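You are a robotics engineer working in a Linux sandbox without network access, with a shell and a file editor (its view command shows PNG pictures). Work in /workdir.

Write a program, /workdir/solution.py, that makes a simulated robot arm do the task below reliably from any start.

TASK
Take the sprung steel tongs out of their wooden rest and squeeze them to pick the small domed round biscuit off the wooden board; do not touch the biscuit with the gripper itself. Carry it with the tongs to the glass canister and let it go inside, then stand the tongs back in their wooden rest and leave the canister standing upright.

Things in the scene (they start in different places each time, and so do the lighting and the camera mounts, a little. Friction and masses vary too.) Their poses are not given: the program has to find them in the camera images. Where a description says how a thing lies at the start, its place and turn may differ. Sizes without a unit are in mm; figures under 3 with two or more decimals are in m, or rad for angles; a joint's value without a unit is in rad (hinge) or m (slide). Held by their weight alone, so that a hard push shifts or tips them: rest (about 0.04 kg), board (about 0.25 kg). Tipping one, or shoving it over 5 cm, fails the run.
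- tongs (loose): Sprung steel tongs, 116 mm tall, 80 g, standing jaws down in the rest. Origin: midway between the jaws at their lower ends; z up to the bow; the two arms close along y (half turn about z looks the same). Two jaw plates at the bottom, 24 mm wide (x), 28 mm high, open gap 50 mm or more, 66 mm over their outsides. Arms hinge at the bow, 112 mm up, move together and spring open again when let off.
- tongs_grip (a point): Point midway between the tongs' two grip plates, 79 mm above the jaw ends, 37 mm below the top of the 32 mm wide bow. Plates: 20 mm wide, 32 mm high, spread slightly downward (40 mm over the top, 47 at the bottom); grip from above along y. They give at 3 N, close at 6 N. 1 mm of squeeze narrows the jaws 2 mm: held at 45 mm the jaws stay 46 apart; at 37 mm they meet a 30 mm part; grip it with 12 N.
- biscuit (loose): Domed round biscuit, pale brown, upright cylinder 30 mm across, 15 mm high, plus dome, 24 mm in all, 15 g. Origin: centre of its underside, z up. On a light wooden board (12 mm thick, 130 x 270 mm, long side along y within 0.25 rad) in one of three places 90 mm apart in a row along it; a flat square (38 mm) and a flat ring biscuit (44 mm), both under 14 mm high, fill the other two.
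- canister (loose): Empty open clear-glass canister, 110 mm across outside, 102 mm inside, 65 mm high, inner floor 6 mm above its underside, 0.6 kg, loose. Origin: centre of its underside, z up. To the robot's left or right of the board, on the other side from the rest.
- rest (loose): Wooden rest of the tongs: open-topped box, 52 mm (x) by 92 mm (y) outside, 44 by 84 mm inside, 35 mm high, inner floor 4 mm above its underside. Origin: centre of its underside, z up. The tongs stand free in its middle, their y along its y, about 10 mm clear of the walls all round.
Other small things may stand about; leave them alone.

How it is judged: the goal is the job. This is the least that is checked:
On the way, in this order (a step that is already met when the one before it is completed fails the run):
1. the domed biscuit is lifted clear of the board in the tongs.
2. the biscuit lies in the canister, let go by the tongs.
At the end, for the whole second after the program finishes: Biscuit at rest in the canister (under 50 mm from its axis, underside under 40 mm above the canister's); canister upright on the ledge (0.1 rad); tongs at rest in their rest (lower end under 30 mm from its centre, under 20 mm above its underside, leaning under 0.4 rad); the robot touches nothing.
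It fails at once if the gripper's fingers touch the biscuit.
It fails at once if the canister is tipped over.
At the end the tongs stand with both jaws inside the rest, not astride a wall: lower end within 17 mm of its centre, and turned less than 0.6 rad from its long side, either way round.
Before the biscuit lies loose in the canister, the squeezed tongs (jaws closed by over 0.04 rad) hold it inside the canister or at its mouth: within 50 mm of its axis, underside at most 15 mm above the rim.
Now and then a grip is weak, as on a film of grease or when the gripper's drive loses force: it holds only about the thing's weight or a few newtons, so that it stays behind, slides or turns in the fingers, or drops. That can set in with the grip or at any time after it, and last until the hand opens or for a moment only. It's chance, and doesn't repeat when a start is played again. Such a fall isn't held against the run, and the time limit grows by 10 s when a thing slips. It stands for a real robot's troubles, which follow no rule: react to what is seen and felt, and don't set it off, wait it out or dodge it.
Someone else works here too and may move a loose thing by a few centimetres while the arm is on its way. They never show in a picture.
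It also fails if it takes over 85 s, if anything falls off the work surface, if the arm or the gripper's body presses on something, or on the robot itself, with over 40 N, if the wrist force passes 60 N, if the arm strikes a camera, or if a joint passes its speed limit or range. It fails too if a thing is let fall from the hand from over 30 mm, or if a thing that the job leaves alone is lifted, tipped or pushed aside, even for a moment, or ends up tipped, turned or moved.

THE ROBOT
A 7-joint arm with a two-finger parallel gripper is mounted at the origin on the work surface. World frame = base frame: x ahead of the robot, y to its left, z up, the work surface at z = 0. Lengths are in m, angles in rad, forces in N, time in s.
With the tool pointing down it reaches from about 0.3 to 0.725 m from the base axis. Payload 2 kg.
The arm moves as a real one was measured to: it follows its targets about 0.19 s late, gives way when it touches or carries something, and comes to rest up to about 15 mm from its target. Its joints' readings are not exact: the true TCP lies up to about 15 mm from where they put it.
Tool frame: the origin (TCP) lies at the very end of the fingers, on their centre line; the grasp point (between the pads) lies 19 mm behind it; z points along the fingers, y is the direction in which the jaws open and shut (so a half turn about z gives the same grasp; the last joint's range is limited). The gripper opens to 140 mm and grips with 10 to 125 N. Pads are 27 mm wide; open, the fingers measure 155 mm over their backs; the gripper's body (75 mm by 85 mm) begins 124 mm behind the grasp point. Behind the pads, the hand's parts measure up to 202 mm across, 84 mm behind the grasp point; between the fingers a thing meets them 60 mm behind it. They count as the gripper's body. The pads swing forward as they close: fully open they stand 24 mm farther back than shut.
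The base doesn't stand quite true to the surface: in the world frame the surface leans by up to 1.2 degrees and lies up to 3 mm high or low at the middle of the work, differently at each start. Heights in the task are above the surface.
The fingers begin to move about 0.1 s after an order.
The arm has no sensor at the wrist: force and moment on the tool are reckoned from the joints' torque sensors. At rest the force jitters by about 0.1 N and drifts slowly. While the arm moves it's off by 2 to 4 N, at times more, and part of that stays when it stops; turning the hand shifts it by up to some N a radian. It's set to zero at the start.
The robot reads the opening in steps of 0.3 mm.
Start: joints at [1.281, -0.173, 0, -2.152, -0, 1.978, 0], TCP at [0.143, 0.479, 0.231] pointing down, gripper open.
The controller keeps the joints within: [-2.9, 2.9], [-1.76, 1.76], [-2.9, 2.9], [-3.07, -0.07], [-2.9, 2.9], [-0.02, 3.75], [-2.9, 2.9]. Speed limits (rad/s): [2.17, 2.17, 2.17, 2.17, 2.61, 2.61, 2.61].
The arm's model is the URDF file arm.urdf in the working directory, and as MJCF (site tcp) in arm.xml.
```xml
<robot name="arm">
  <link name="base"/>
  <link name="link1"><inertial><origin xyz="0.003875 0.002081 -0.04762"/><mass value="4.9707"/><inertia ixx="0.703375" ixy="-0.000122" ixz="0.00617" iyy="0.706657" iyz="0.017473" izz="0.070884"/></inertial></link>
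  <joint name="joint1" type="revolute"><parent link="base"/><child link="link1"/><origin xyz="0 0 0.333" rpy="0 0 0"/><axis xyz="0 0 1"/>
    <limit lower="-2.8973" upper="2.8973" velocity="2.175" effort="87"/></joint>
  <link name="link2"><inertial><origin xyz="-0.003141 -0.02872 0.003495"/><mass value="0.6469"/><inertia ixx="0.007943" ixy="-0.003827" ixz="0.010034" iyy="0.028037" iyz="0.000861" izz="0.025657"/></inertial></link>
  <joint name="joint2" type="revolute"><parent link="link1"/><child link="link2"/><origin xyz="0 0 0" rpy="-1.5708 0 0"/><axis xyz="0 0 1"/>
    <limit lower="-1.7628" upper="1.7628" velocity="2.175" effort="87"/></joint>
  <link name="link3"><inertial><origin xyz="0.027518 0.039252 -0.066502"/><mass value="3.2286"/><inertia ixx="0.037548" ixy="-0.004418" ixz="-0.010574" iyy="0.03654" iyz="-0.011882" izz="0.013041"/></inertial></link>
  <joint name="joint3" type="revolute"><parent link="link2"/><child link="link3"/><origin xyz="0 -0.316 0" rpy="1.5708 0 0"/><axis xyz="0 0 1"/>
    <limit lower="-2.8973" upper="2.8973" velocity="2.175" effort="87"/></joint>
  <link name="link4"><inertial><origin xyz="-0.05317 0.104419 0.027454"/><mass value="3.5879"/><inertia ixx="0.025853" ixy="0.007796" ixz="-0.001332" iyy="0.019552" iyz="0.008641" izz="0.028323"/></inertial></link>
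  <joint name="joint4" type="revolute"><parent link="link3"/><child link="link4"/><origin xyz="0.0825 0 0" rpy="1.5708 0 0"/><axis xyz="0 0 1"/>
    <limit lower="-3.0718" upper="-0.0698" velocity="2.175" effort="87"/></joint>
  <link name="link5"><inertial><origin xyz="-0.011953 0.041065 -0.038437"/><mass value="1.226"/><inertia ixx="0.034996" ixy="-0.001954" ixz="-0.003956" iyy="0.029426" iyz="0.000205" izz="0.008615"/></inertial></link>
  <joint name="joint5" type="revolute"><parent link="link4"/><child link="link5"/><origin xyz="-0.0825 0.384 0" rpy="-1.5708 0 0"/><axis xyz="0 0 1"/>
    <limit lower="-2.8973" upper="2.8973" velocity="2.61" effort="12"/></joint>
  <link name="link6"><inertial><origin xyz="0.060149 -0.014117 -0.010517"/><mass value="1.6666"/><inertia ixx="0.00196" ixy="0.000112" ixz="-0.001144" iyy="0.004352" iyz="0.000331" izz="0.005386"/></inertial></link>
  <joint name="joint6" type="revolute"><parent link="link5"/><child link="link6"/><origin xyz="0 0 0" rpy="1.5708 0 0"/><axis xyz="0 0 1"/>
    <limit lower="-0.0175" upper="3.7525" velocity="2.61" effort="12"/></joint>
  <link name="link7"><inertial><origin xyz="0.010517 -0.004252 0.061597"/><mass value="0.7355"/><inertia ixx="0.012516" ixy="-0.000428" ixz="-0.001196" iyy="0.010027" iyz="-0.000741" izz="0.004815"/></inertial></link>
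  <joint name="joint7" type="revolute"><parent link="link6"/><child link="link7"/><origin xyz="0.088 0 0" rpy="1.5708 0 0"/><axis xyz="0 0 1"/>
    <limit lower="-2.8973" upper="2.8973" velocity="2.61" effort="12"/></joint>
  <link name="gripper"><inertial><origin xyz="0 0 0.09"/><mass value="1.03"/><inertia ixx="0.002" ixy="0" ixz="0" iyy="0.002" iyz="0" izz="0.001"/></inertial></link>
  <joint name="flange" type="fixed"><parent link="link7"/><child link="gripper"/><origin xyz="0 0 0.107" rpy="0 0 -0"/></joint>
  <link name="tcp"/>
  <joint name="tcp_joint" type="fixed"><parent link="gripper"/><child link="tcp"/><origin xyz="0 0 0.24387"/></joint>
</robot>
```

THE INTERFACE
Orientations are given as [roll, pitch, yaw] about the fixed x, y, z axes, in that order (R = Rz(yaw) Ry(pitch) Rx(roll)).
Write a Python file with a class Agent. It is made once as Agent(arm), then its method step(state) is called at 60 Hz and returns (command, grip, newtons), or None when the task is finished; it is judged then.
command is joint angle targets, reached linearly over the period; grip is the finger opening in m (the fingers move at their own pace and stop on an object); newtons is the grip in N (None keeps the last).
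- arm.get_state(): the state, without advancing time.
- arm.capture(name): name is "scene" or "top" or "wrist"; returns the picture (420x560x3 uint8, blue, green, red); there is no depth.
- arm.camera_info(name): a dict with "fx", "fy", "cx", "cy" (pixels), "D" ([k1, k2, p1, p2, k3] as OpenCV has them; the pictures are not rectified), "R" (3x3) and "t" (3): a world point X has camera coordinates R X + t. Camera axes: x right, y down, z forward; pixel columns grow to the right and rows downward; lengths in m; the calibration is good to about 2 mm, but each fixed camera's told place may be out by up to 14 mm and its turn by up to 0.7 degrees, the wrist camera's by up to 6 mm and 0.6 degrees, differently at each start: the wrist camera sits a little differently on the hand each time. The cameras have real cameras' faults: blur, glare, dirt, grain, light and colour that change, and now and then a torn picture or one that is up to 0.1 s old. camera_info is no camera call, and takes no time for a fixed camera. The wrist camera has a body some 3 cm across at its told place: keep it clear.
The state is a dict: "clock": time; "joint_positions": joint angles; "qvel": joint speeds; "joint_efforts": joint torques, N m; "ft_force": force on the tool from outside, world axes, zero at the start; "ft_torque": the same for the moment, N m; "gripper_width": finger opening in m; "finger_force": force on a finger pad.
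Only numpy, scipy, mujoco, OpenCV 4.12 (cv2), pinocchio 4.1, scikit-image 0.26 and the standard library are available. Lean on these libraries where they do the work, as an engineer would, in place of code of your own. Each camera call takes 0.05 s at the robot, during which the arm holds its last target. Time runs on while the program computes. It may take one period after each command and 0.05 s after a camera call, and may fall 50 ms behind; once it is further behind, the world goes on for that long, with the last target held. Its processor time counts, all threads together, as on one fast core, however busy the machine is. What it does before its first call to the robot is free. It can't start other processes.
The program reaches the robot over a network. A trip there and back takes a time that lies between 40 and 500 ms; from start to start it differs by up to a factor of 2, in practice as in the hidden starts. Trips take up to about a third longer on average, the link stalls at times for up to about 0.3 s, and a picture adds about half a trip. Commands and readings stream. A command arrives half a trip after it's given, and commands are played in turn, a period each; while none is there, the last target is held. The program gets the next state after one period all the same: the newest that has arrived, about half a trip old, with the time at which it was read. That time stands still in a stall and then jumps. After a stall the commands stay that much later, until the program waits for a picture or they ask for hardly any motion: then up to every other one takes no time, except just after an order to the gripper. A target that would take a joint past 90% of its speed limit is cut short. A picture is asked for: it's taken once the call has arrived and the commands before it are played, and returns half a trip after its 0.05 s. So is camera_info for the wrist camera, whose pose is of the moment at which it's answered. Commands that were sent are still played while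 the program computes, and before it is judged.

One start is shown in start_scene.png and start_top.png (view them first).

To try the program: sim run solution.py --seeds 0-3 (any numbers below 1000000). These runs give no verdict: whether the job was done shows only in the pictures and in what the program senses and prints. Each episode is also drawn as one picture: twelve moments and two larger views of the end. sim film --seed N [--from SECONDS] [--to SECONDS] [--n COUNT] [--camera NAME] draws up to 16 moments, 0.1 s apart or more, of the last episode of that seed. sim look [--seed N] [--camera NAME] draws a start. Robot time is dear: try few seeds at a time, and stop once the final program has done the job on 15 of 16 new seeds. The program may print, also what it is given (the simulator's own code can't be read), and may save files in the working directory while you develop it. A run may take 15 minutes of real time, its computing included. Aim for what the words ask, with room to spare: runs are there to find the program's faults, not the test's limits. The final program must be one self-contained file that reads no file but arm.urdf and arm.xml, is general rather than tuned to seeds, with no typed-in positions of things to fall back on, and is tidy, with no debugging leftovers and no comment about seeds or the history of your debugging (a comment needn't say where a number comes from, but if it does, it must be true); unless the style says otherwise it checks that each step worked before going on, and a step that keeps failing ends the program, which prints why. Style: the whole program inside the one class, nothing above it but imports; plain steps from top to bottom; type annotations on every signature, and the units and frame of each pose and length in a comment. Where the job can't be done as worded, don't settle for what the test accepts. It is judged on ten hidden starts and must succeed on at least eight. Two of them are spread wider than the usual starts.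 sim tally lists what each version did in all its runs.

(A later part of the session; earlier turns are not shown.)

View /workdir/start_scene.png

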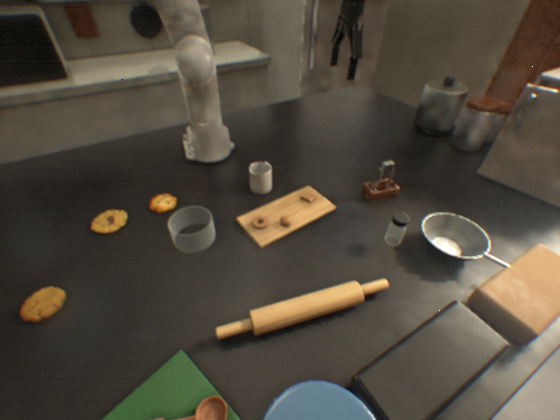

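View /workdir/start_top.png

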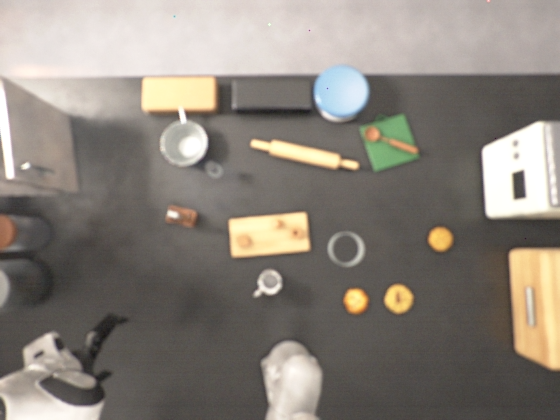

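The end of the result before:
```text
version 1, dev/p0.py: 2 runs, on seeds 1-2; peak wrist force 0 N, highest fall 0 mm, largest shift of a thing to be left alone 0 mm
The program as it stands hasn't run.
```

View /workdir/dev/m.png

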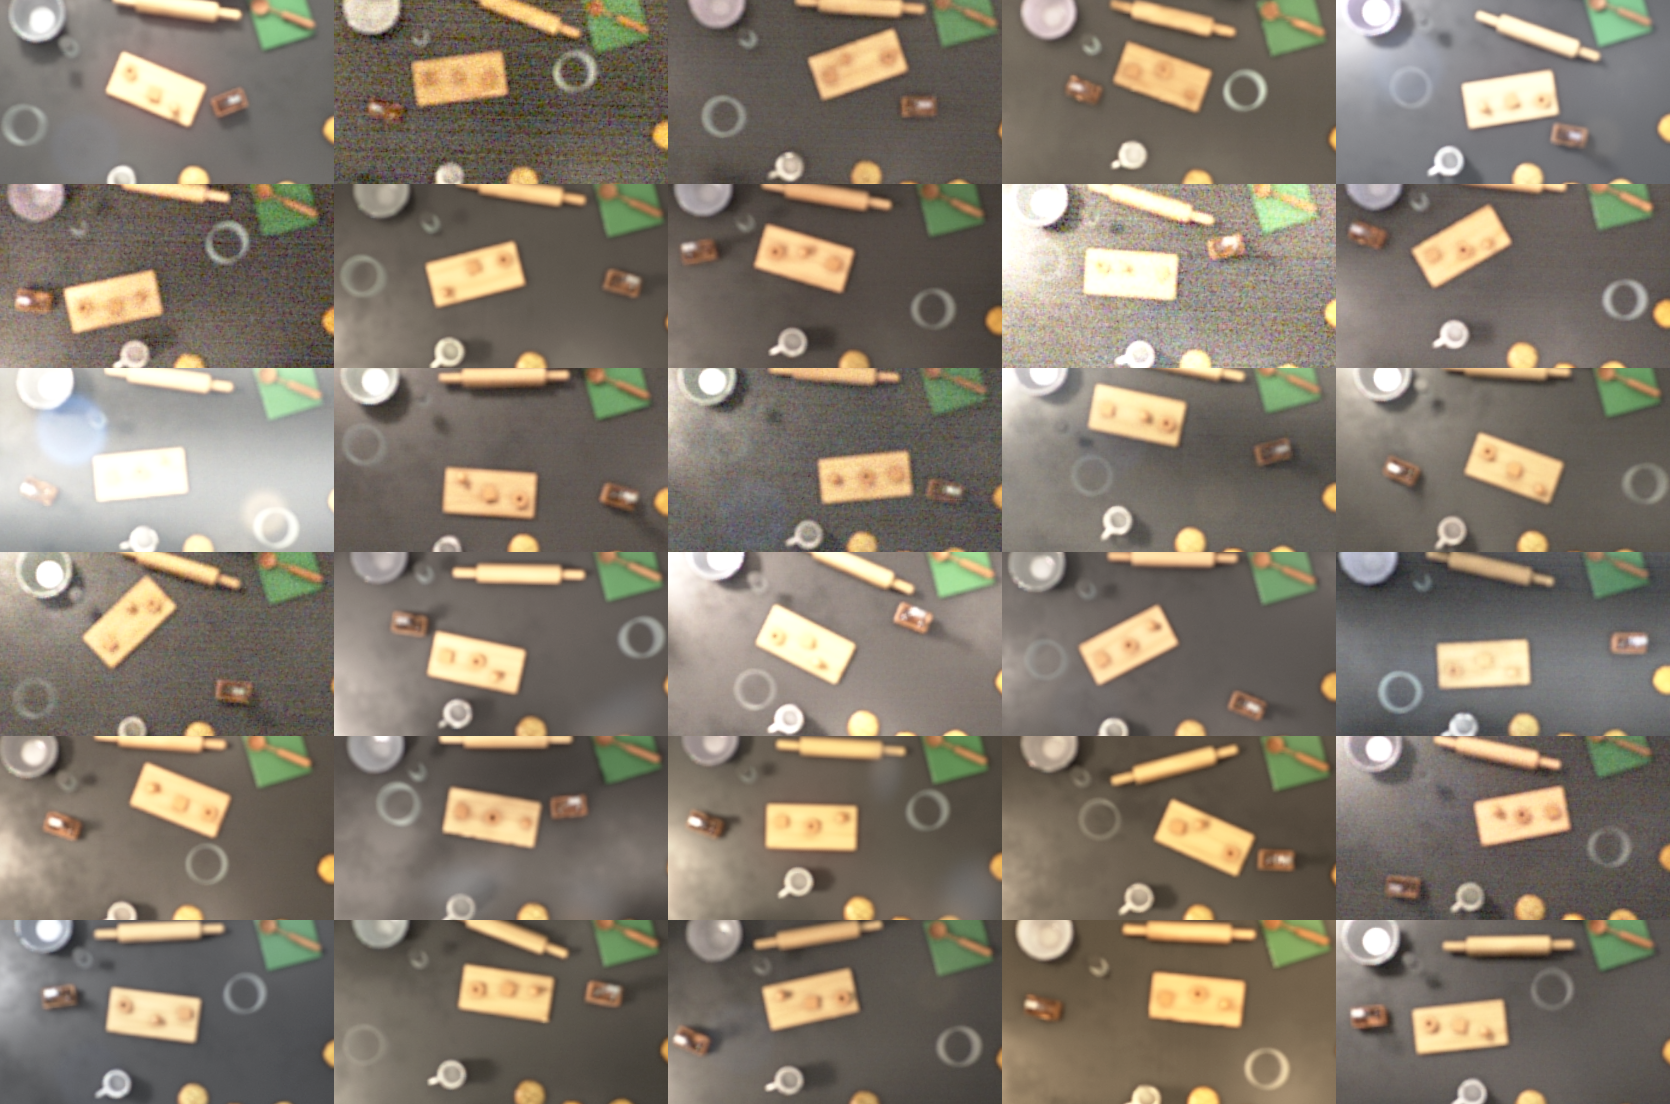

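```bash
cd /workdir; mkdir -p dev/d; cat > dev/p1.py <<'E'
import numpy as np, cv2, pickle, time, mujoco
from scipy.spatial.transform import Rotation as Rot
class Agent:
    def __init__(s, arm):
        s.arm=arm; s.g=s.run(); s.m=mujoco.MjModel.from_xml_path('arm.xml'); s.d=mujoco.MjData(s.m)
        s.log=[]; s.pics=[]; s.bias=np.zeros(7); s.w=0.14; s.N=12
    def step(s, st):
        s.st=st
        try: next(s.g)
        except StopIteration:
            pickle.dump(dict(log=s.log,pics=s.pics),open(f'dev/d/p1_{int(time.time()*1000)%100000000}.pkl','wb')); return None
        s.log.append((st,s.q.copy(),s.bias.copy(),s.w))
        return s.q+s.bias,s.w,s.N
    def fk(s,q):
        s.d.qpos[:]=q; mujoco.mj_kinematics(s.m,s.d); return s.d.site_xpos[0].copy(), s.d.site_xmat[0].reshape(3,3).copy()
    def ik(s,p,yaw,q):
        R=Rot.from_euler('xyz',[np.pi,0,yaw]).as_matrix(); q=q.copy(); J=np.zeros((6,7))
        for i in range(20):
            pp,RR=s.fk(q); e=np.r_[p-pp,Rot.from_matrix(R@RR.T).as_rotvec(),-q[2]]
            if abs(e).max()<1e-5: break
            mujoco.mj_comPos(s.m,s.d); mujoco.mj_jacSite(s.m,s.d,J[:3],J[3:],0)
            A=np.vstack([J,np.eye(7)[2]]); q+=np.linalg.solve(A.T@A+1e-6*np.eye(7),A.T@e)
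        return q
    def move(s,p,yaw,v=0.3):
        p=np.array(p,float); p0,y0=s.p.copy(),s.yaw
        T=max(0.4,1.5*np.linalg.norm(p-p0)/v,1.5*abs(yaw-y0)/1.2); n=int(T*60)
        for i in range(1,n+1):
            u=i/n; u=u*u*(3-2*u); s.p=p0+u*(p-p0); s.yaw=y0+u*(yaw-y0); s.q=s.ik(s.p,s.yaw,s.q); yield
    def wait(s,T):
        for i in range(int(T*60)): yield
    def err(s,tag):
        p,R=s.fk(s.st['joint_positions']); print(tag,'t',s.st['clock'],'err mm',(p-s.p)*1e3,'dq',(s.st['joint_positions']-s.q)*1e3,'F',s.st['ft_force'])
    def snap(s,tag,n='wrist'):
        im=s.arm.capture(n); st=s.arm.get_state(); s.pics.append((tag,n,im,st,s.arm.camera_info(n) if n!='wrist' else None)); return im
    def run(s):
        np.set_printoptions(precision=2,suppress=True,linewidth=170)
        s.q=np.array(s.st['joint_positions']); s.p,R=s.fk(s.q); s.yaw=np.arctan2(R[1,0],R[0,0])
        im=s.snap('top','top'); s.snap('scene','scene'); s.snap('start'); c=s.arm.camera_info('top')
        res=0.005; xs=np.arange(0.2,0.85,res); ys=np.arange(-0.6,0.6,res); X,Y=np.meshgrid(xs,ys,indexing='ij')
        K=np.array([[c['fx'],0,c['cx']],[0,c['fy'],c['cy']],[0,0,1]])
        uv=cv2.projectPoints(np.stack([X,Y,X*0+.02],-1).reshape(-1,3),cv2.Rodrigues(c['R'])[0],c['t'],K,c['D'])[0].reshape(*X.shape,2).astype('f4')
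        r=cv2.remap(im,uv,None,1).astype('f4')
        def best(f,a,b,m,mask):
            out=(-1e9,)
            u,v=np.mgrid[-35:36,-35:36]*res
            for th in np.arange(-.9,.91,.1):
                x=u*np.cos(th)+v*np.sin(th); y=-u*np.sin(th)+v*np.cos(th)
                i=(abs(x)<a)&(abs(y)<b); o=(abs(x)<a+m)&(abs(y)<b+m)&~i
                sc=cv2.filter2D(f,-1,(i/i.sum()-o/o.sum()).astype('f4')); sc[~mask]=-1e9
                k=np.unravel_index(sc.argmax(),sc.shape)
                if sc[k]>out[0]: out=(sc[k],X[k],Y[k],th)
            return np.array(out[1:])
        B=best(r[...,2],.065,.135,.02,(X>.33)&(X<.7)&(abs(Y)<.25))
        Rs=best(np.minimum(r[...,2]-r[...,1],25),.026,.046,.02,(X>.28)&(X<.68)&(abs(Y)<.48)&(abs(Y-B[1])>.16))
        print(B,Rs)
        yield from s.move([0.42,0.0,0.40],0,0.4); yield from s.wait(.7); s.err('survey'); s.snap('survey')
        yield from s.move([B[0]-.01,B[1],0.17],B[2]); yield from s.wait(.7); s.err('board'); s.snap('board')
        yield from s.move([Rs[0]-.01,Rs[1],0.22],Rs[2]); yield from s.wait(.7); s.err('rest'); s.snap('rest')
        s.w=0.085
        yield from s.move([Rs[0]-.0,Rs[1],0.15],Rs[2]); yield from s.wait(.7); s.err('rest2')
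        for i in range(3):
            s.bias+=s.q-s.st['joint_positions']; yield from s.wait(.7); s.err('corr')
        s.snap('rest2')
        s.w=0.045
        yield from s.move([B[0]+.03,B[1],0.15],B[2]); yield from s.wait(.7); s.err('board2'); s.snap('board2')
E
sim run dev/p1.py --seeds 9,11,2,16; ls dev/d
```

```text
seed 9: stopped at 15.23 s: the force at the wrist passed 60 N (15.23 s, 0.09 s of it while the program computed)
  peaks (forces smoothed over 0.04 s; joint_speed as a share of its limit): {'wrist_N': 60.61, 'joint_speed': 0.53}
  printed:
    [ 0.55  0.1  -0.1 ] [ 0.68 -0.4   0.2 ]
    survey t 3.7583 err mm [ 1.13  0.51 -5.91] dq [ 11.64 -12.15 -10.73 -28.36   0.01  26.36   2.47] F [-2.27 -2.18 -1.47]
    board t 6.15 err mm [-5.83 -4.07 -3.75] dq [ -7.48  -4.25   1.93 -12.7    0.01  -2.99 -17.62] F [-3.37 -1.79 -0.85]
    rest t 9.75 err mm [-15.65   9.65 -10.06] dq [  4.    37.71  -4.82  64.23   0.01 -28.98  18.55] F [-2.   -1.31 -0.03]
    rest2 t 11.15 err mm [-1.64 -1.34 -6.76] dq [ -0.58 -28.71  -2.87 -68.85   0.    33.13  11.17] F [-3.17 -1.07 -2.12]
    corr t 11.8417 err mm [-0.37 -0.64  5.38] dq [ 0.72 -1.54 -2.56 10.45  0.   -8.1   4.78] F [-2.7  -2.25 -2.75]
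    corr t 12.55 err mm [-0.73  0.31 -1.06] dq [ 0.71 10.34 -1.33 16.8   0.   -8.69  0.08] F [-1.82 -2.57  0.61]
    corr t 13.2417 err mm [-0.56  0.6  -1.06] dq [ 0.72 10.35 -0.68 16.8   0.   -8.69 -0.01] F [-1.82 -3.25  0.62]
seed 11: ran (17.07 s, 0.08 s of it while the program computed)
  peaks (forces smoothed over 0.04 s; joint_speed as a share of its limit): {'wrist_N': 1.88, 'joint_speed': 0.59}
  printed:
    [0.48 0.08 0.1 ] [ 0.43  0.37 -0.9 ]
    survey t 4.0083 err mm [ 1.15  0.26 -6.15] dq [ 11.72 -12.39 -11.43 -29.22   0.01  27.1    2.72] F [-1.41  1.07  0.6 ]
    board t 6.3917 err mm [-3.08 -3.74 -3.09] dq [ -8.5    9.62   1.87   5.88   0.01 -14.   -17.2 ] F [-2.03  0.49  1.81]
    rest t 9.0083 err mm [-1.05 -2.21 -4.32] dq [ -8.97 -13.47   7.26 -29.78   0.01  25.82 -16.73] F [-1.32  0.45  0.74]
    rest2 t 10.475 err mm [-3.69 -2.87 -6.08] dq [ -1.02  12.13   1.43   3.94   0.01 -12.38  -3.53] F [-0.64  2.7   0.53]
    corr t 11.1667 err mm [0.79 0.95 1.  ] dq [-1.02  1.2   1.33  3.95  0.01 -1.42 -3.53] F [-1.28  1.67 -0.55]
    corr t 11.875 err mm [1.18 0.58 1.14] dq [-1.02  0.94  0.4   3.95  0.01 -1.42 -3.53] F [-0.66  1.54 -0.42]
    corr t 12.5583 err mm [1.18 0.57 1.14] dq [-1.02  0.94  0.4   3.95  0.01 -1.43 -3.53] F [-0.4   1.54 -0.27]
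    board2 t 15.1083 err mm [ 0.18 -2.43  0.43] dq [  5.59  -0.84 -10.52   0.25   0.01  -1.27  31.82] F [-1.26  1.15  0.59]
seed 2: ran (18.75 s, 0.08 s of it while the program computed)
  peaks (forces smoothed over 0.04 s; joint_speed as a share of its limit): {'wrist_N': 1.97, 'joint_speed': 0.47}; upsets: ['canister was moved 19 mm at 14.6 s']
  printed:
    [0.58 0.11 0.2 ] [ 0.67 -0.38  0.2 ]
    survey t 3.9083 err mm [ 1.11  0.45 -5.96] dq [ 11.61 -12.27 -10.85 -28.61   0.01  26.52   2.47] F [-1.81 -0.9   0.68]
    board t 6.425 err mm [-7.36 -2.65 -4.44] dq [ -4.83  -7.03   2.54 -18.31   0.01  -0.75  16.47] F [-1.58 -1.2  -0.32]
    rest t 9.9333 err mm [-2.25 -0.01 -3.94] dq [  2.5  -32.38  -5.16 -67.32   0.01  33.1   16.47] F [-2.25 -1.14 -1.31]
    rest2 t 11.4083 err mm [-2.1  -1.34 -6.53] dq [ -0.3   21.97  -3.1   24.42   0.01 -14.42   9.95] F [-1.71 -1.83  0.86]
    corr t 12.0917 err mm [ 2.39 -1.22  2.7 ] dq [ 0.08  8.4   0.1  20.43  0.   -6.96  6.66] F [-0.38 -1.91 -1.17]
    corr t 12.8 err mm [ 0.07  0.11 -1.69] dq [ 0.08  2.65  0.09  0.59  0.01  0.86 -0.  ] F [-1.05 -2.18  0.48]
    corr t 13.5083 err mm [0.05 0.12 0.65] dq [ 0.09 -2.15  0.1  -2.28  0.    0.95 -0.17] F [-1.58 -2.1  -0.09]
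    board2 t 17.0 err mm [-7.2   0.39 -3.03] dq [ -7.95  -9.04  10.13 -18.78   0.     0.46 -31.38] F [-0.84 -3.   -0.65]
seed 16: ran (18.93 s, 0.08 s of it while the program computed)
  peaks (forces smoothed over 0.04 s; joint_speed as a share of its limit): {'wrist_N': 3.42, 'joint_speed': 0.51}
  printed:
    [0.61 0.1  0.8 ] [ 0.66 -0.42  0.2 ]
    survey t 3.85 err mm [ 1.11  0.52 -5.9 ] dq [ 11.68 -12.23 -10.75 -28.42   0.    26.37   2.45] F [-3.    0.12  0.97]
    board t 6.3667 err mm [-5.9  -2.44 -3.24] dq [ -5.34  -7.68   2.85 -17.15   0.01   1.21  16.53] F [-3.33 -1.26  0.14]
    rest t 10.0833 err mm [-9.18  4.94  0.1 ] dq [   2.28  -77.05   -5.09 -133.76    0.     44.17    7.2 ] F [-3.18  1.46 -0.41]
    rest2 t 11.4833 err mm [ 1.71 -4.62 -7.63] dq [ -0.29  46.3   -4.56  63.35   0.01 -18.7    0.15] F [-2.54  0.45 -0.6 ]
    corr t 12.175 err mm [-2.03  1.45  3.76] dq [ -0.05 -11.33   0.24  -9.8   -0.    -4.41   0.15] F [-2.42  1.43  0.08]
    corr t 12.875 err mm [-2.43  1.7   0.44] dq [ -0.06 -14.07   0.24 -22.8    0.     4.21   0.15] F [-2.78  0.49  0.26]
    corr t 13.5667 err mm [-2.22  1.56  0.5 ] dq [ -0.06 -14.07   0.24 -22.81   0.     4.95   0.15] F [-1.96  0.4   0.91]
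    board2 t 17.225 err mm [-5.62  2.08 -3.37] dq [ -7.49  -6.35  11.6  -16.75   0.01   3.71 -12.76] F [-1.82 -1.27 -0.06]
seed 2 drawn, picture: /workdir/pics/film_6_2.png
seed 9 drawn, picture: /workdir/pics/film_6_9.png
seed 11 drawn, picture: /workdir/pics/film_6_11.png
seed 16 drawn, picture: /workdir/pics/film_6_16.png
4 run
p1_20254703.pkl
p1_20256730.pkl
p1_20256986.pkl
```

```bash
cd /workdir; cat > dev/show.py <<'E'
import pickle,sys,cv2,numpy as np
rows=[]
tags=sys.argv[1].split(',')
for f in sys.argv[2:]:
    P=pickle.load(open(f,'rb'))['pics']
    rows.append(np.hstack([next((p[2] for p in P if p[0]==t),np.zeros((420,560,3),'u1')) for t in tags]))
cv2.imwrite('dev/m.png',np.vstack(rows))
E
python dev/show.py survey,board,board2 dev/d/p1*
```

View /workdir/dev/m.png

View /workdir/pics/film_6_9.png

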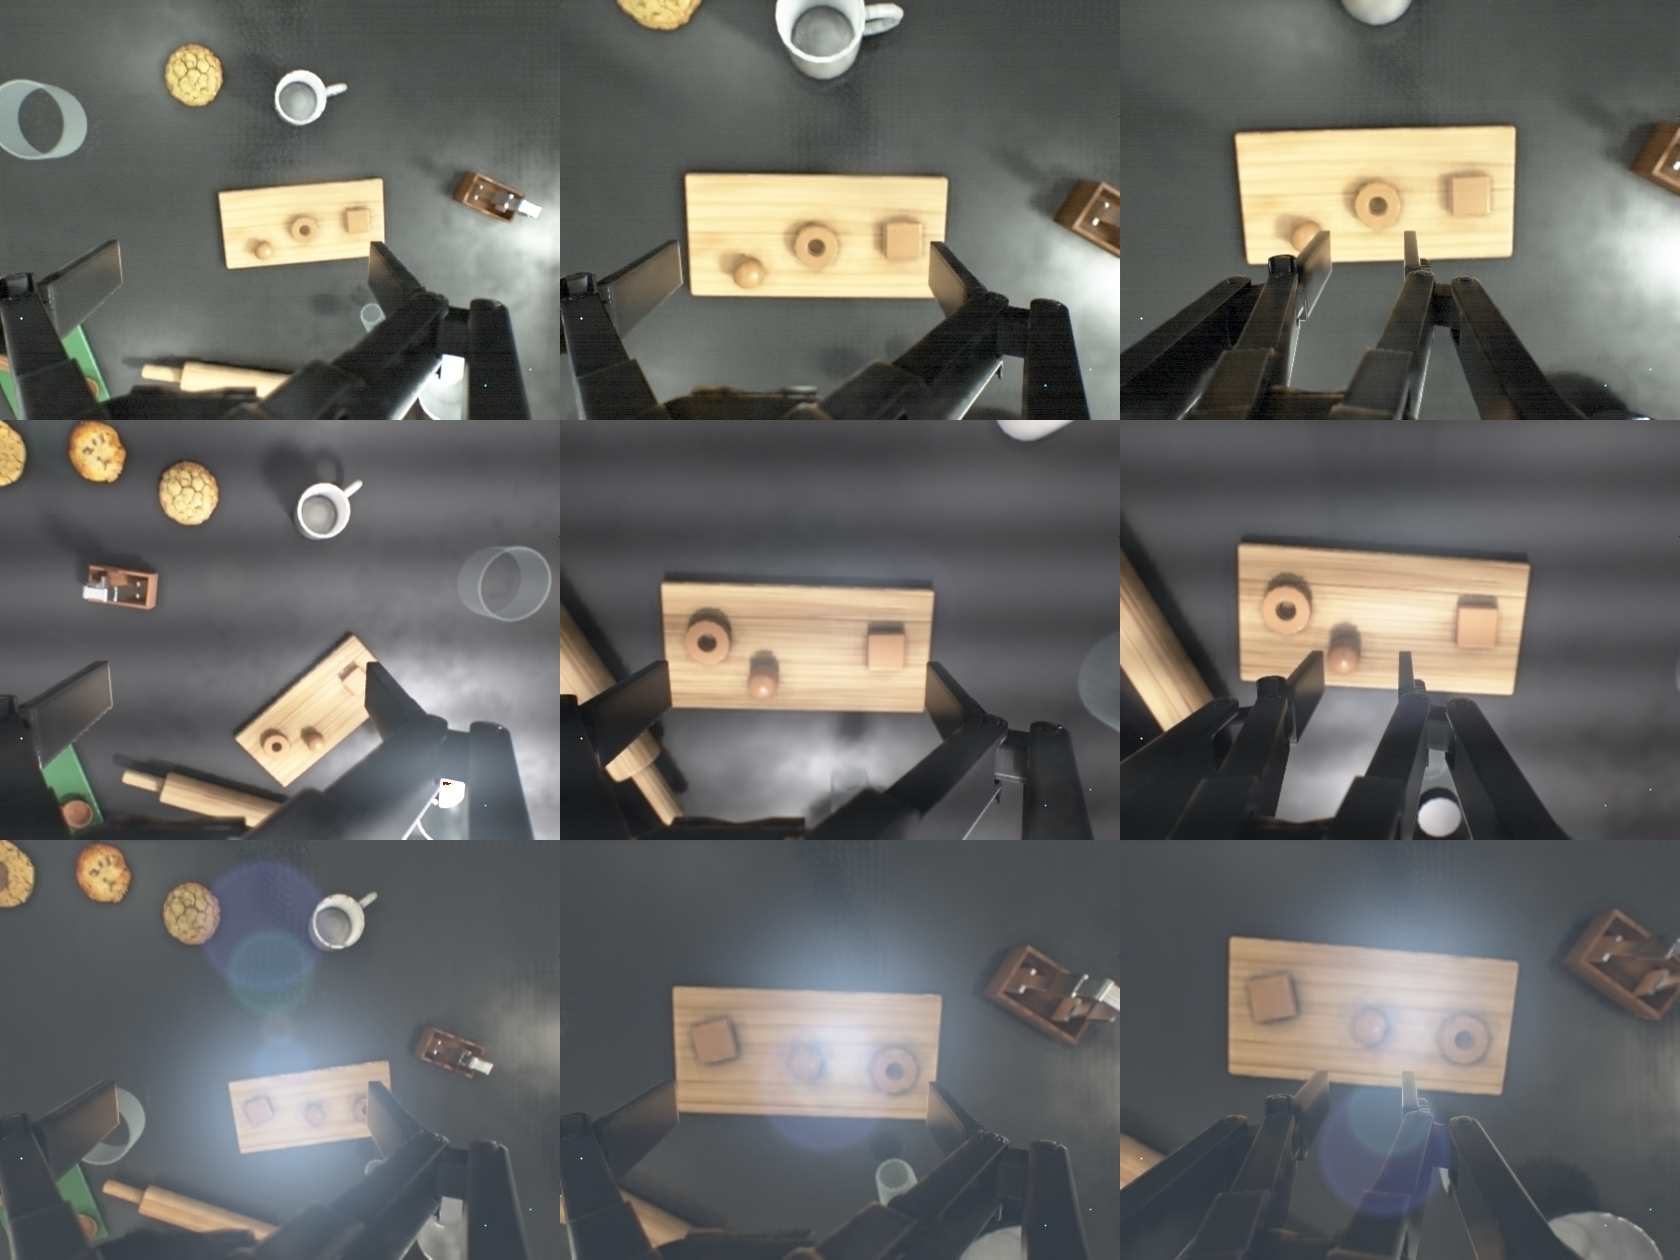

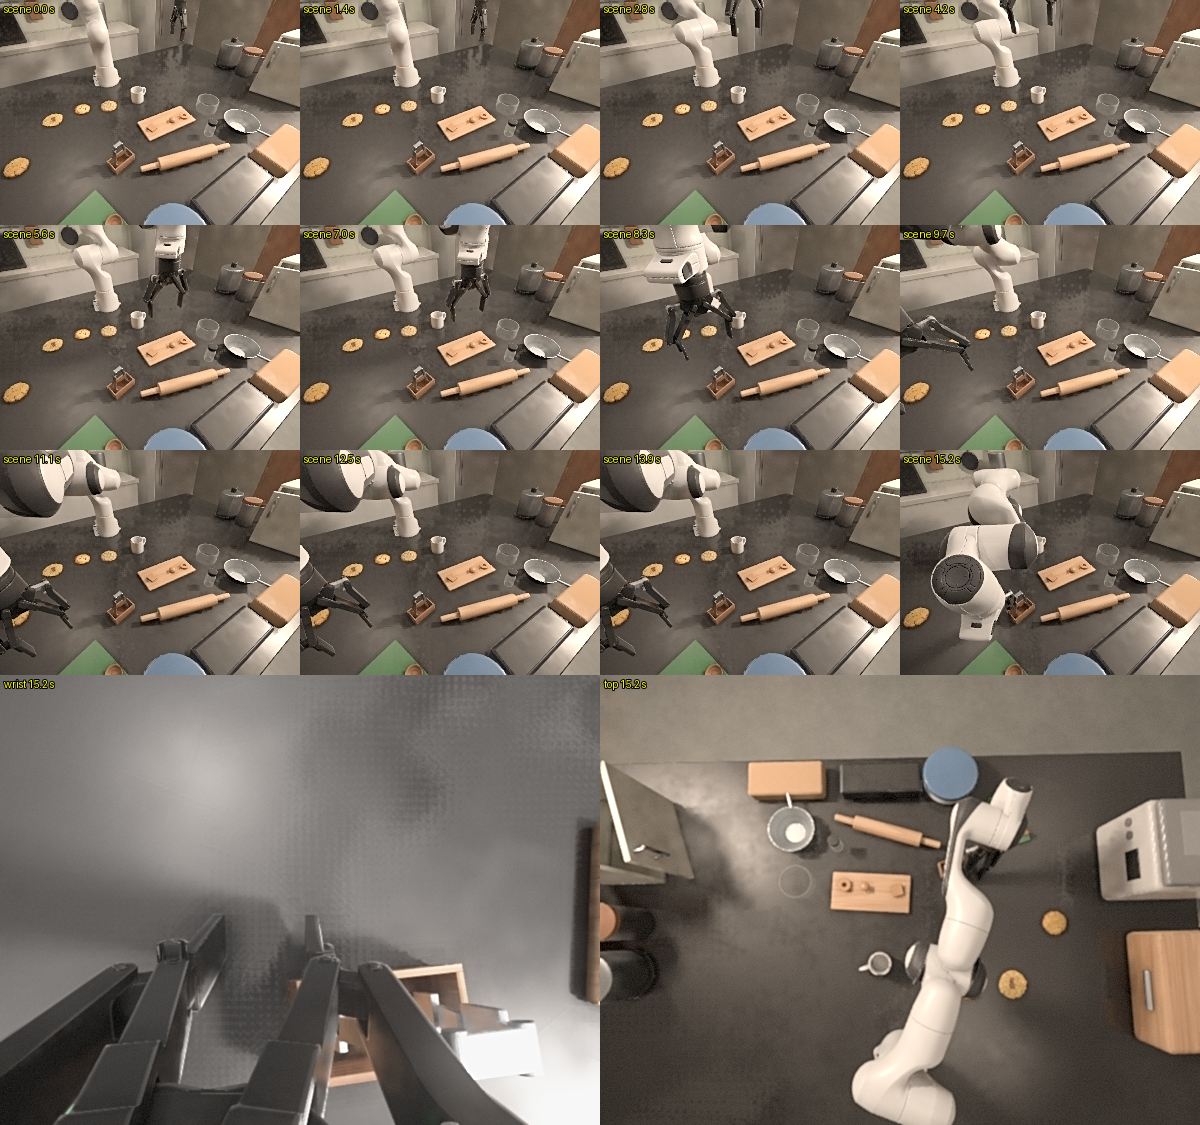

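```bash
cd /workdir; cat > dev/coarse.py <<'E'
import cv2,numpy as np,pickle,glob,time
res=0.005; xs=np.arange(0.15,0.85,res); ys=np.arange(-0.65,0.65,res); X,Y=np.meshgrid(xs,ys,indexing='ij')
def rect(im,c,z):
    K=np.array([[c['fx'],0,c['cx']],[0,c['fy'],c['cy']],[0,0,1]])
    uv=cv2.projectPoints(np.stack([X,Y,X*0+z],-1).reshape(-1,3),cv2.Rodrigues(c['R'])[0],c['t'],K,c['D'])[0].reshape(*X.shape,2).astype('f4')
    return cv2.remap(cv2.GaussianBlur(im.astype('f4'),(0,0),1),uv,None,1,borderMode=cv2.BORDER_REPLICATE)
def box(f,a,b,m,ths):
    n=int(np.hypot(a+m,b+m)/res)+1
    u,v=np.mgrid[-n:n+1,-n:n+1]*res; out=[]
    for th in ths:
        x=u*np.cos(th)+v*np.sin(th); y=-u*np.sin(th)+v*np.cos(th)
        i=(abs(x)<a)&(abs(y)<b); o=(abs(x)<a+m)&(abs(y)<b+m)&~i
        out.append(cv2.filter2D(f,-1,(i/i.sum()-o/o.sum()).astype('f4')))
    out=np.array(out); return out.max(0),ths[out.argmax(0)]
def peaks(sc,th,mask,n=2):
    sc=np.where(mask,sc,-1e9); o=[]
    for i in range(n):
        k=np.unravel_index(sc.argmax(),sc.shape); o.append((X[k],Y[k],th[k],sc[k])); sc[np.hypot(X-X[k],Y-Y[k])<0.07]=-1e9
    return np.array(o)
def coarse(im,c):
    r=rect(im,c,0.02); Bc,G,R=r.transpose(2,0,1); rad=np.hypot(X,Y); reach=(rad>0.28)&(rad<0.75)&(X>0.2)
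    B=peaks(*box(R,.065,.135,.02,np.arange(-1.2,1.21,.1)),reach&(abs(Y)<.35))
    f=(R-G-0.5*np.abs(G-Bc))/(R+30); f=np.clip(f-np.median(f[reach]),0,0.2)
    c_,s_=np.cos(B[0,2]),np.sin(B[0,2]); dx,dy=X-B[0,0],Y-B[0,1]
    onb=(abs(dx*c_+dy*s_)<.075)&(abs(-dx*s_+dy*c_)<.145); f[onb]=0
    Rs=peaks(*box(f,.026,.046,.02,np.arange(-1.5,1.6,.15)),reach&~onb)
    return r,B,Rs
if __name__=='__main__':
    np.set_printoptions(precision=3,suppress=True,linewidth=200)
    c=pickle.load(open(sorted(glob.glob('dev/p0_*.pkl'))[0],'rb'))['top'][0]; ims=[]
    for i in range(1,31):
        t=time.time(); r,B,Rs=coarse(cv2.imread(f'dev/top/{i}.png'),c); print(i,B[0],B[1,3].round(),Rs[0],Rs[1],round(time.time()-t,2))
E
python dev/coarse.py
```

```text
1 [ 0.535  0.035 -0.4   90.811] 57.0 [ 0.485 -0.155 -0.9    0.079] [ 0.745  0.015 -0.15   0.066] 0.15
2 [  0.565   0.12    0.1   120.225] 73.0 [ 0.47  0.33 -1.2   0.08] [0.655 0.35  1.05  0.041] 0.13
3 [  0.605  -0.07    0.3   124.627] 76.0 [ 0.48  -0.25  -0.     0.062] [ 0.21  -0.25   1.5    0.045] 0.13
4 [  0.57   0.02  -0.3  119.19] 70.0 [ 0.525  0.245 -0.3    0.08 ] [ 0.705 -0.165 -0.15   0.035] 0.13
5 [  0.5    -0.02    0.2   100.701] 66.0 [ 0.395 -0.195 -0.     0.077] [ 0.205 -0.24   1.35   0.042] 0.13
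6 [  0.45    0.16    0.2   111.981] 69.0 [ 0.46   0.385 -0.6    0.069] [ 0.575 -0.075  1.05   0.044] 0.13
7 [  0.53    0.075   0.2   119.267] 74.0 [ 0.505 -0.345 -0.75   0.076] [ 0.475 -0.41  -0.15   0.034] 0.12
8 [  0.575   0.09   -0.3   129.818] 79.0 [0.59  0.395 0.45  0.084] [ 0.74  -0.12  -0.     0.038] 0.12
9 [ 0.53   0.11  -0.1   60.586] 40.0 [ 0.595 -0.14  -0.15   0.057] [ 0.625 -0.225  0.9    0.047] 0.12
10 [  0.615   0.125   0.5   118.776] 71.0 [ 0.64  0.39 -0.3   0.08] [ 0.205 -0.21   1.05   0.035] 0.12
11 [ 0.48   0.08   0.1   34.096] 27.0 [ 0.43  0.37 -0.75  0.03] [ 0.725 -0.1   -0.3    0.014] 0.12
12 [  0.425   0.035  -0.1   119.974] 76.0 [ 0.415 -0.335 -1.05   0.07 ] [ 0.745  0.03  -0.15   0.042] 0.13
13 [  0.475  -0.09    0.1   120.415] 73.0 [ 0.425 -0.31  -0.9    0.069] [ 0.21  -0.25  -1.5    0.048] 0.12
14 [  0.66    0.095  -0.2   101.241] 65.0 [ 0.54  -0.29  -0.45   0.067] [ 0.205 -0.22   1.2    0.044] 0.13
15 [  0.5    -0.035  -0.3   115.936] 69.0 [0.475 0.285 0.75  0.066] [ 0.205 -0.245  1.5    0.041] 0.13
16 [  0.59    0.11    0.8   107.792] 67.0 [ 0.38 -0.18 -1.05  0.07] [ 0.705 -0.185 -0.3    0.04 ] 0.12
17 [  0.47    0.075  -0.2   112.589] 72.0 [0.575 0.25  0.75  0.061] [ 0.205 -0.245  1.5    0.034] 0.12
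18 [ 0.525  0.085 -0.5   81.029] 47.0 [ 0.585 -0.235 -0.3    0.07 ] [ 0.205 -0.24   1.2    0.028] 0.12
19 [  0.52    0.12    0.5   118.444] 73.0 [ 0.345 -0.205  1.2    0.063] [ 0.33  -0.275  1.05   0.038] 0.12
20 [  0.465   0.055   0.    114.881] 70.0 [ 0.52  -0.36  -0.6    0.076] [ 0.205 -0.215  1.35   0.046] 0.12
21 [  0.605  -0.04   -0.4   110.343] 67.0 [0.52  0.29  0.75  0.076] [0.55  0.355 1.35  0.029] 0.12
22 [  0.555   0.025  -0.2   115.247] 69.0 [ 0.58  -0.185 -0.6    0.075] [ 0.585 -0.255  0.6    0.038] 0.12
23 [  0.525   0.07    0.    110.292] 68.0 [ 0.53   0.37  -0.3    0.077] [ 0.2    0.645 -0.15   0.052] 0.12
24 [  0.495  -0.105  -0.4   128.159] 77.0 [ 0.43  -0.305 -0.     0.062] [ 0.4   -0.55  -0.9    0.037] 0.12
25 [  0.56   -0.055   0.2   126.33 ] 77.0 [ 0.345  0.295 -0.     0.073] [ 0.2   -0.22   0.3    0.047] 0.12
26 [  0.515   0.04   -0.1   127.81 ] 76.0 [0.565 0.305 0.6   0.077] [ 0.205 -0.23   1.5    0.047] 0.12
27 [  0.58   -0.015  -0.2   124.931] 75.0 [ 0.575 -0.29  -0.75   0.077] [0.2   0.635 0.3   0.057] 0.12
28 [  0.56    0.075   0.2   124.409] 74.0 [ 0.44   0.41  -0.75   0.089] [ 0.4   -0.525 -0.     0.039] 0.12
29 [  0.56   -0.085  -0.1   112.491] 71.0 [0.525 0.36  0.3   0.085] [0.74  0.025 0.15  0.031] 0.12
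30 [  0.48    0.125   0.1   116.088] 75.0 [0.5   0.39  0.45  0.099] [ 0.7   -0.04  -0.15   0.032] 0.12
```

```bash
cd /workdir; cat > dev/plot.py <<'E'
import cv2,numpy as np
def plot(panels,fn='dev/m.png',W=1500,H=170):
    out=[]
    cols=[(200,0,0),(0,0,220),(0,150,0),(0,0,0),(200,0,200)]
    for name,t,ys in panels:
        im=np.full((H,W,3),255,'u1'); lo=min(np.min(y) for y in ys); hi=max(np.max(y) for y in ys)+1e-9
        f=lambda y:(H-5-(y-lo)/(hi-lo)*(H-10))
        for s in range(int(t[0])+1,int(t[-1])+1):
            x=int((s-t[0])/(t[-1]-t[0])*W); cv2.line(im,(x,0),(x,H),(225,225,225)); cv2.putText(im,str(s),(x,H-3),0,.35,(90,90,90))
        cv2.line(im,(0,int(f(0))),(W,int(f(0))),(160,160,160))
        for y,c in zip(ys,cols): cv2.polylines(im,[np.c_[(t-t[0])/(t[-1]-t[0])*W,f(y)].astype('i4')],False,c,1,16)
        cv2.putText(im,f'{name} [{lo:.4g},{hi:.4g}]',(5,15),0,.5,(0,0,0)); im[-1]=0; out.append(im)
    cv2.imwrite(fn,np.vstack(out))
E
cat > dev/dyn.py <<'E'
import pickle,sys,numpy as np
sys.path.insert(0,'dev'); from plot import plot
L=pickle.load(open(sys.argv[1],'rb'))['log']
t=np.array([l[0]['clock'] for l in L]); q=np.array([l[0]['joint_positions'] for l in L]); v=np.array([l[0]['qvel'] for l in L]); c=np.array([l[1]+l[2] for l in L])
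k=np.arange(len(t))/60
plot([(f'j{j+1}',k,[c[:,j]-q[:,j],v[:,j]*0.35]) for j in range(7)]+[('t',k,[t-k])])
E
python dev/dyn.py dev/d/p1_20254703.pkl
```

View /workdir/dev/m.png

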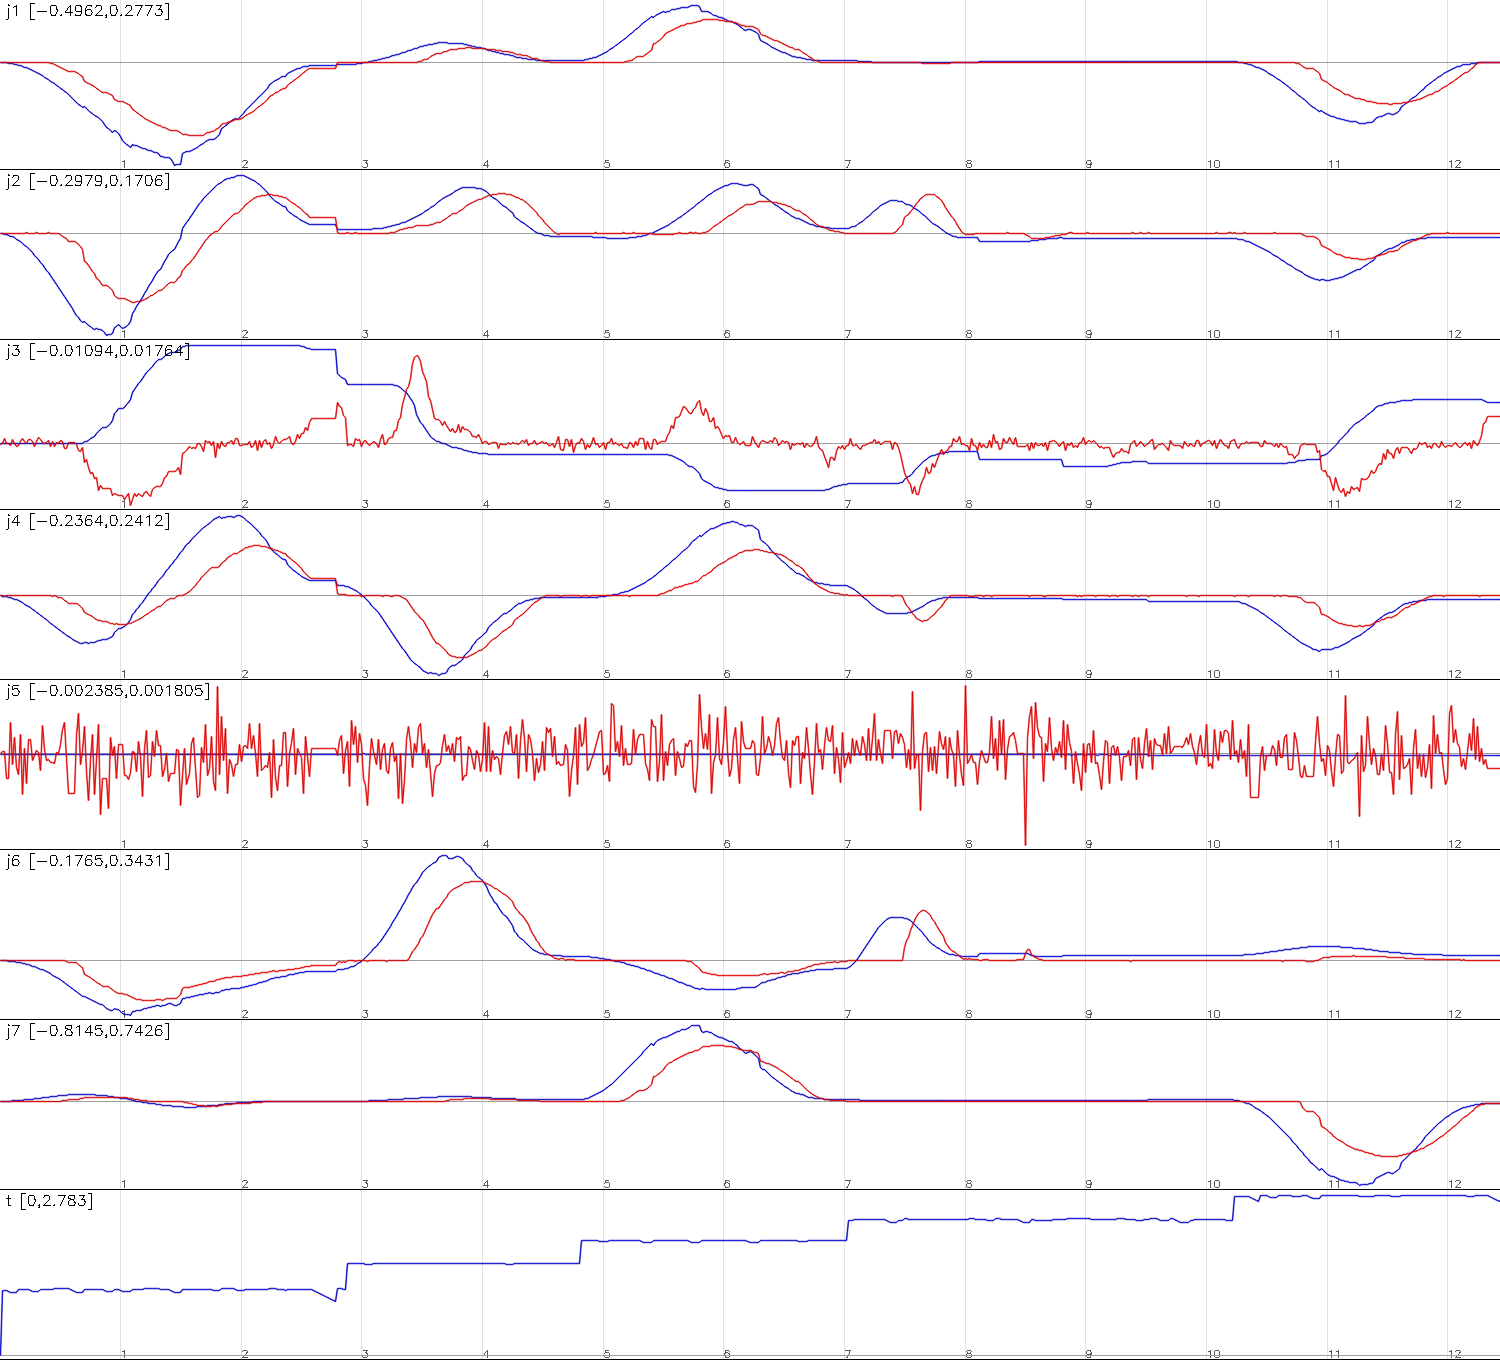

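```bash
cd /workdir; cat > dev/dyn2.py <<'E'
import pickle,sys,glob,numpy as np,mujoco
from scipy.optimize import least_squares
np.set_printoptions(precision=2,suppress=True,linewidth=200)
m=mujoco.MjModel.from_xml_path('arm.xml'); d=mujoco.MjData(m)
def jac(q,off):
    d.qpos[:]=q; mujoco.mj_kinematics(m,d); mujoco.mj_comPos(m,d); J=np.zeros((6,7))
    mujoco.mj_jac(m,d,J[:3],J[3:],d.site_xpos[0]-off*d.site_xmat[0].reshape(3,3)[:,2],m.site_bodyid[0]); return J
for f in sorted(glob.glob('dev/d/p1*')):
    D=pickle.load(open(f,'rb')); L=D['log']
    t=np.array([l[0]['clock'] for l in L]); q=np.array([l[0]['joint_positions'] for l in L]); c=np.array([l[1]+l[2] for l in L]); v=np.array([l[0]['qvel'] for l in L])
    for i in range(40,len(L)):
        if (i==len(L)-1 or abs(c[i+1]-c[i]).max()>0) and abs(c[i]-c[i-35]).max()==0:
            J=jac(q[i],0.24387); K=np.diag([40,30,50,25,35,25,10])+J.T@np.diag([750]*3+[15]*3)@J
            J2=jac(q[i],0.24387); K2=np.diag([40,30,50,25,35,25,10])+J.T@np.diag([400]*3+[15]*3)@J
            print(K@(c[i]-q[i]),K2@(c[i]-q[i]),np.sign(c[i]-c[i-50]),abs(v[i]).max().round(3))
    print()
E
python dev/dyn2.py
```

```text
[-0.13 -1.13  1.02  2.82  0.01 -0.31 -0.05] [-0.28 -0.36  0.84  1.78 -0.03 -0.55 -0.05] [-1.  1.  1.  1. -1. -1.  1.] 0.014
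[ 1.31 -1.72  0.89  1.06  0.19  0.77  0.33] [ 0.78 -1.18  0.36  0.62  0.14  0.7   0.33] [ 1.  1. -1. -1. -1.  1.  1.] 0.006
[ 0.5  -0.82 -0.22  2.82  0.14 -0.13  0.4 ] [ 0.33 -0.18 -0.4   1.78  0.12 -0.44  0.4 ] [ 1.  1. -1.  1.  1. -1.  1.] 0.013
[-0.11 -3.3  -0.22  2.25  0.02  1.    0.09] [-0.07 -2.08 -0.18  1.3   0.03  0.82  0.09] [-1.  1. -1. -1. -1.  1. -1.] 0.009
[-0.2  -2.97 -0.42  1.64  0.05  0.88  0.19] [-0.12 -1.91 -0.34  0.92  0.05  0.77  0.19] [ 1. -1. -1. -1. -1.  1.  1.] 0.011
[-0.05 -2.49 -0.33  0.93  0.08  0.74  0.27] [-0.05 -1.65 -0.33  0.48  0.08  0.69  0.27] [ 1. -1. -1. -1. -1.  1.  1.] 0.002
[ 0.09 -2.05 -0.25  0.26  0.12  0.6   0.34] [ 0.03 -1.42 -0.31  0.07  0.11  0.63  0.34] [ 1. -1. -1. -1. -1.  1.  1.] 0.002
[ 1.25 -1.9   1.73  0.53 -0.16  0.7  -0.6 ] [ 0.8  -1.33  1.28  0.27 -0.19  0.69 -0.6 ] [-1.  1.  1.  1.  1. -1. -1.] 0.051

[-0.27 -1.05  0.82  2.71 -0.02 -0.3  -0.03] [-0.36 -0.32  0.71  1.71 -0.04 -0.54 -0.03] [-1.  1.  1.  1. -1. -1.  1.] 0.012
[ 1.2  -1.15  0.81  2.43 -0.08  0.66 -0.45] [ 0.87 -0.57  0.5   1.56 -0.11  0.4  -0.45] [ 1.  1. -1.  1. -1.  1. -1.] 0.015
[ 0.15  3.19  0.43  3.29  0.09 -0.82 -0.2 ] [ 0.1   2.74  0.4   3.5   0.08 -0.89 -0.2 ] [-1.  1. -1.  1.  1. -1.  1.] 0.475
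[ 1.18 -6.7   0.86  1.32  0.2   0.73 -0.04] [ 0.65 -4.27  0.6  -0.04  0.13  0.62 -0.04] [ 1. -1.  1. -1. -1.  1.  1.] 0.118
[ 1.28 -3.47  0.95 -0.1   0.2   0.64 -0.05] [ 0.71 -2.38  0.64 -0.66  0.13  0.64 -0.05] [ 1. -1.  1. -1. -1.  1. -1.] 0.062
[ 1.26 -2.72  0.93  0.47  0.19  0.72 -0.05] [ 0.7  -1.81  0.62 -0.05  0.12  0.67 -0.05] [ 1.  1. -1.  1.  1.  1. -1.] 0.002
[ 1.23 -1.98  0.89  1.01  0.18  0.77 -0.06] [ 0.69 -1.24  0.6   0.53  0.12  0.66 -0.06] [ 1.  1. -1.  1. -1. -1. -1.] 0.003
[ 0.44 -2.74 -0.27  0.95  0.07  0.7   0.3 ] [ 0.3  -1.77 -0.4   0.45  0.06  0.66  0.3 ] [ 1.  1. -1.  1.  1. -1.  1.] 0.002

[-0.23 -1.07  0.86  2.74 -0.01 -0.3  -0.04] [-0.33 -0.33  0.73  1.72 -0.04 -0.54 -0.04] [-1.  1.  1.  1. -1. -1.  1.] 0.012
[ 1.05 -1.71  0.72  3.12 -0.09  0.91 -0.45] [ 0.78 -0.9   0.46  1.97 -0.12  0.58 -0.45] [ 1.  1. -1.  1. -1.  1. -1.] 0.033
[ 0.35 -1.21  0.57  3.26  0.09 -0.38 -0.43] [ 0.26 -0.19  0.53  2.56  0.07 -0.58 -0.43] [-1.  1. -1.  1.  1. -1. -1.] 0.125
[ 1.13 -4.82  0.84  1.88  0.12  0.84 -0.28] [ 0.69 -2.96  0.59  0.8   0.07  0.7  -0.28] [ 1.  1.  1. -1.  1.  1.  1.] 0.012
[ 1.18 -3.44  0.88  0.19  0.1   0.64 -0.45] [ 0.76 -2.31  0.64 -0.37  0.05  0.64 -0.45] [ 1. -1.  1. -1. -1.  1. -1.] 0.013
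[ 1.12 -4.49  0.85  0.74  0.09  0.71 -0.45] [ 0.73 -2.92  0.62 -0.08  0.04  0.67 -0.45] [-1. -1. -1. -1. -1.  1. -1.] 0.01
[ 1.05 -4.03  0.8   0.57  0.08  0.64 -0.44] [ 0.69 -2.63  0.59 -0.15  0.04  0.62 -0.44] [-1. -1. -1. -1. -1. -1.  1.] 0.005
[ 0.47 -3.15 -0.23  0.12  0.1   0.6   0.35] [ 0.31 -2.13 -0.39 -0.13  0.09  0.68  0.35] [ 1.  1. -1.  1. -1. -1.  1.] 0.004
```

```bash
cd /workdir; python -c "
import pickle,cv2,numpy as np
P=pickle.load(open('dev/d/p1_20254703.pkl','rb'))['pics']
D={p[0]:p[2] for p in P}
cv2.imwrite('dev/m.png',np.hstack([cv2.resize(D[k][60:360,130:430],None,fx=2.7,fy=2.7,interpolation=cv2.INTER_CUBIC) for k in ('rest','rest2')]))"
```

View /workdir/dev/m.png

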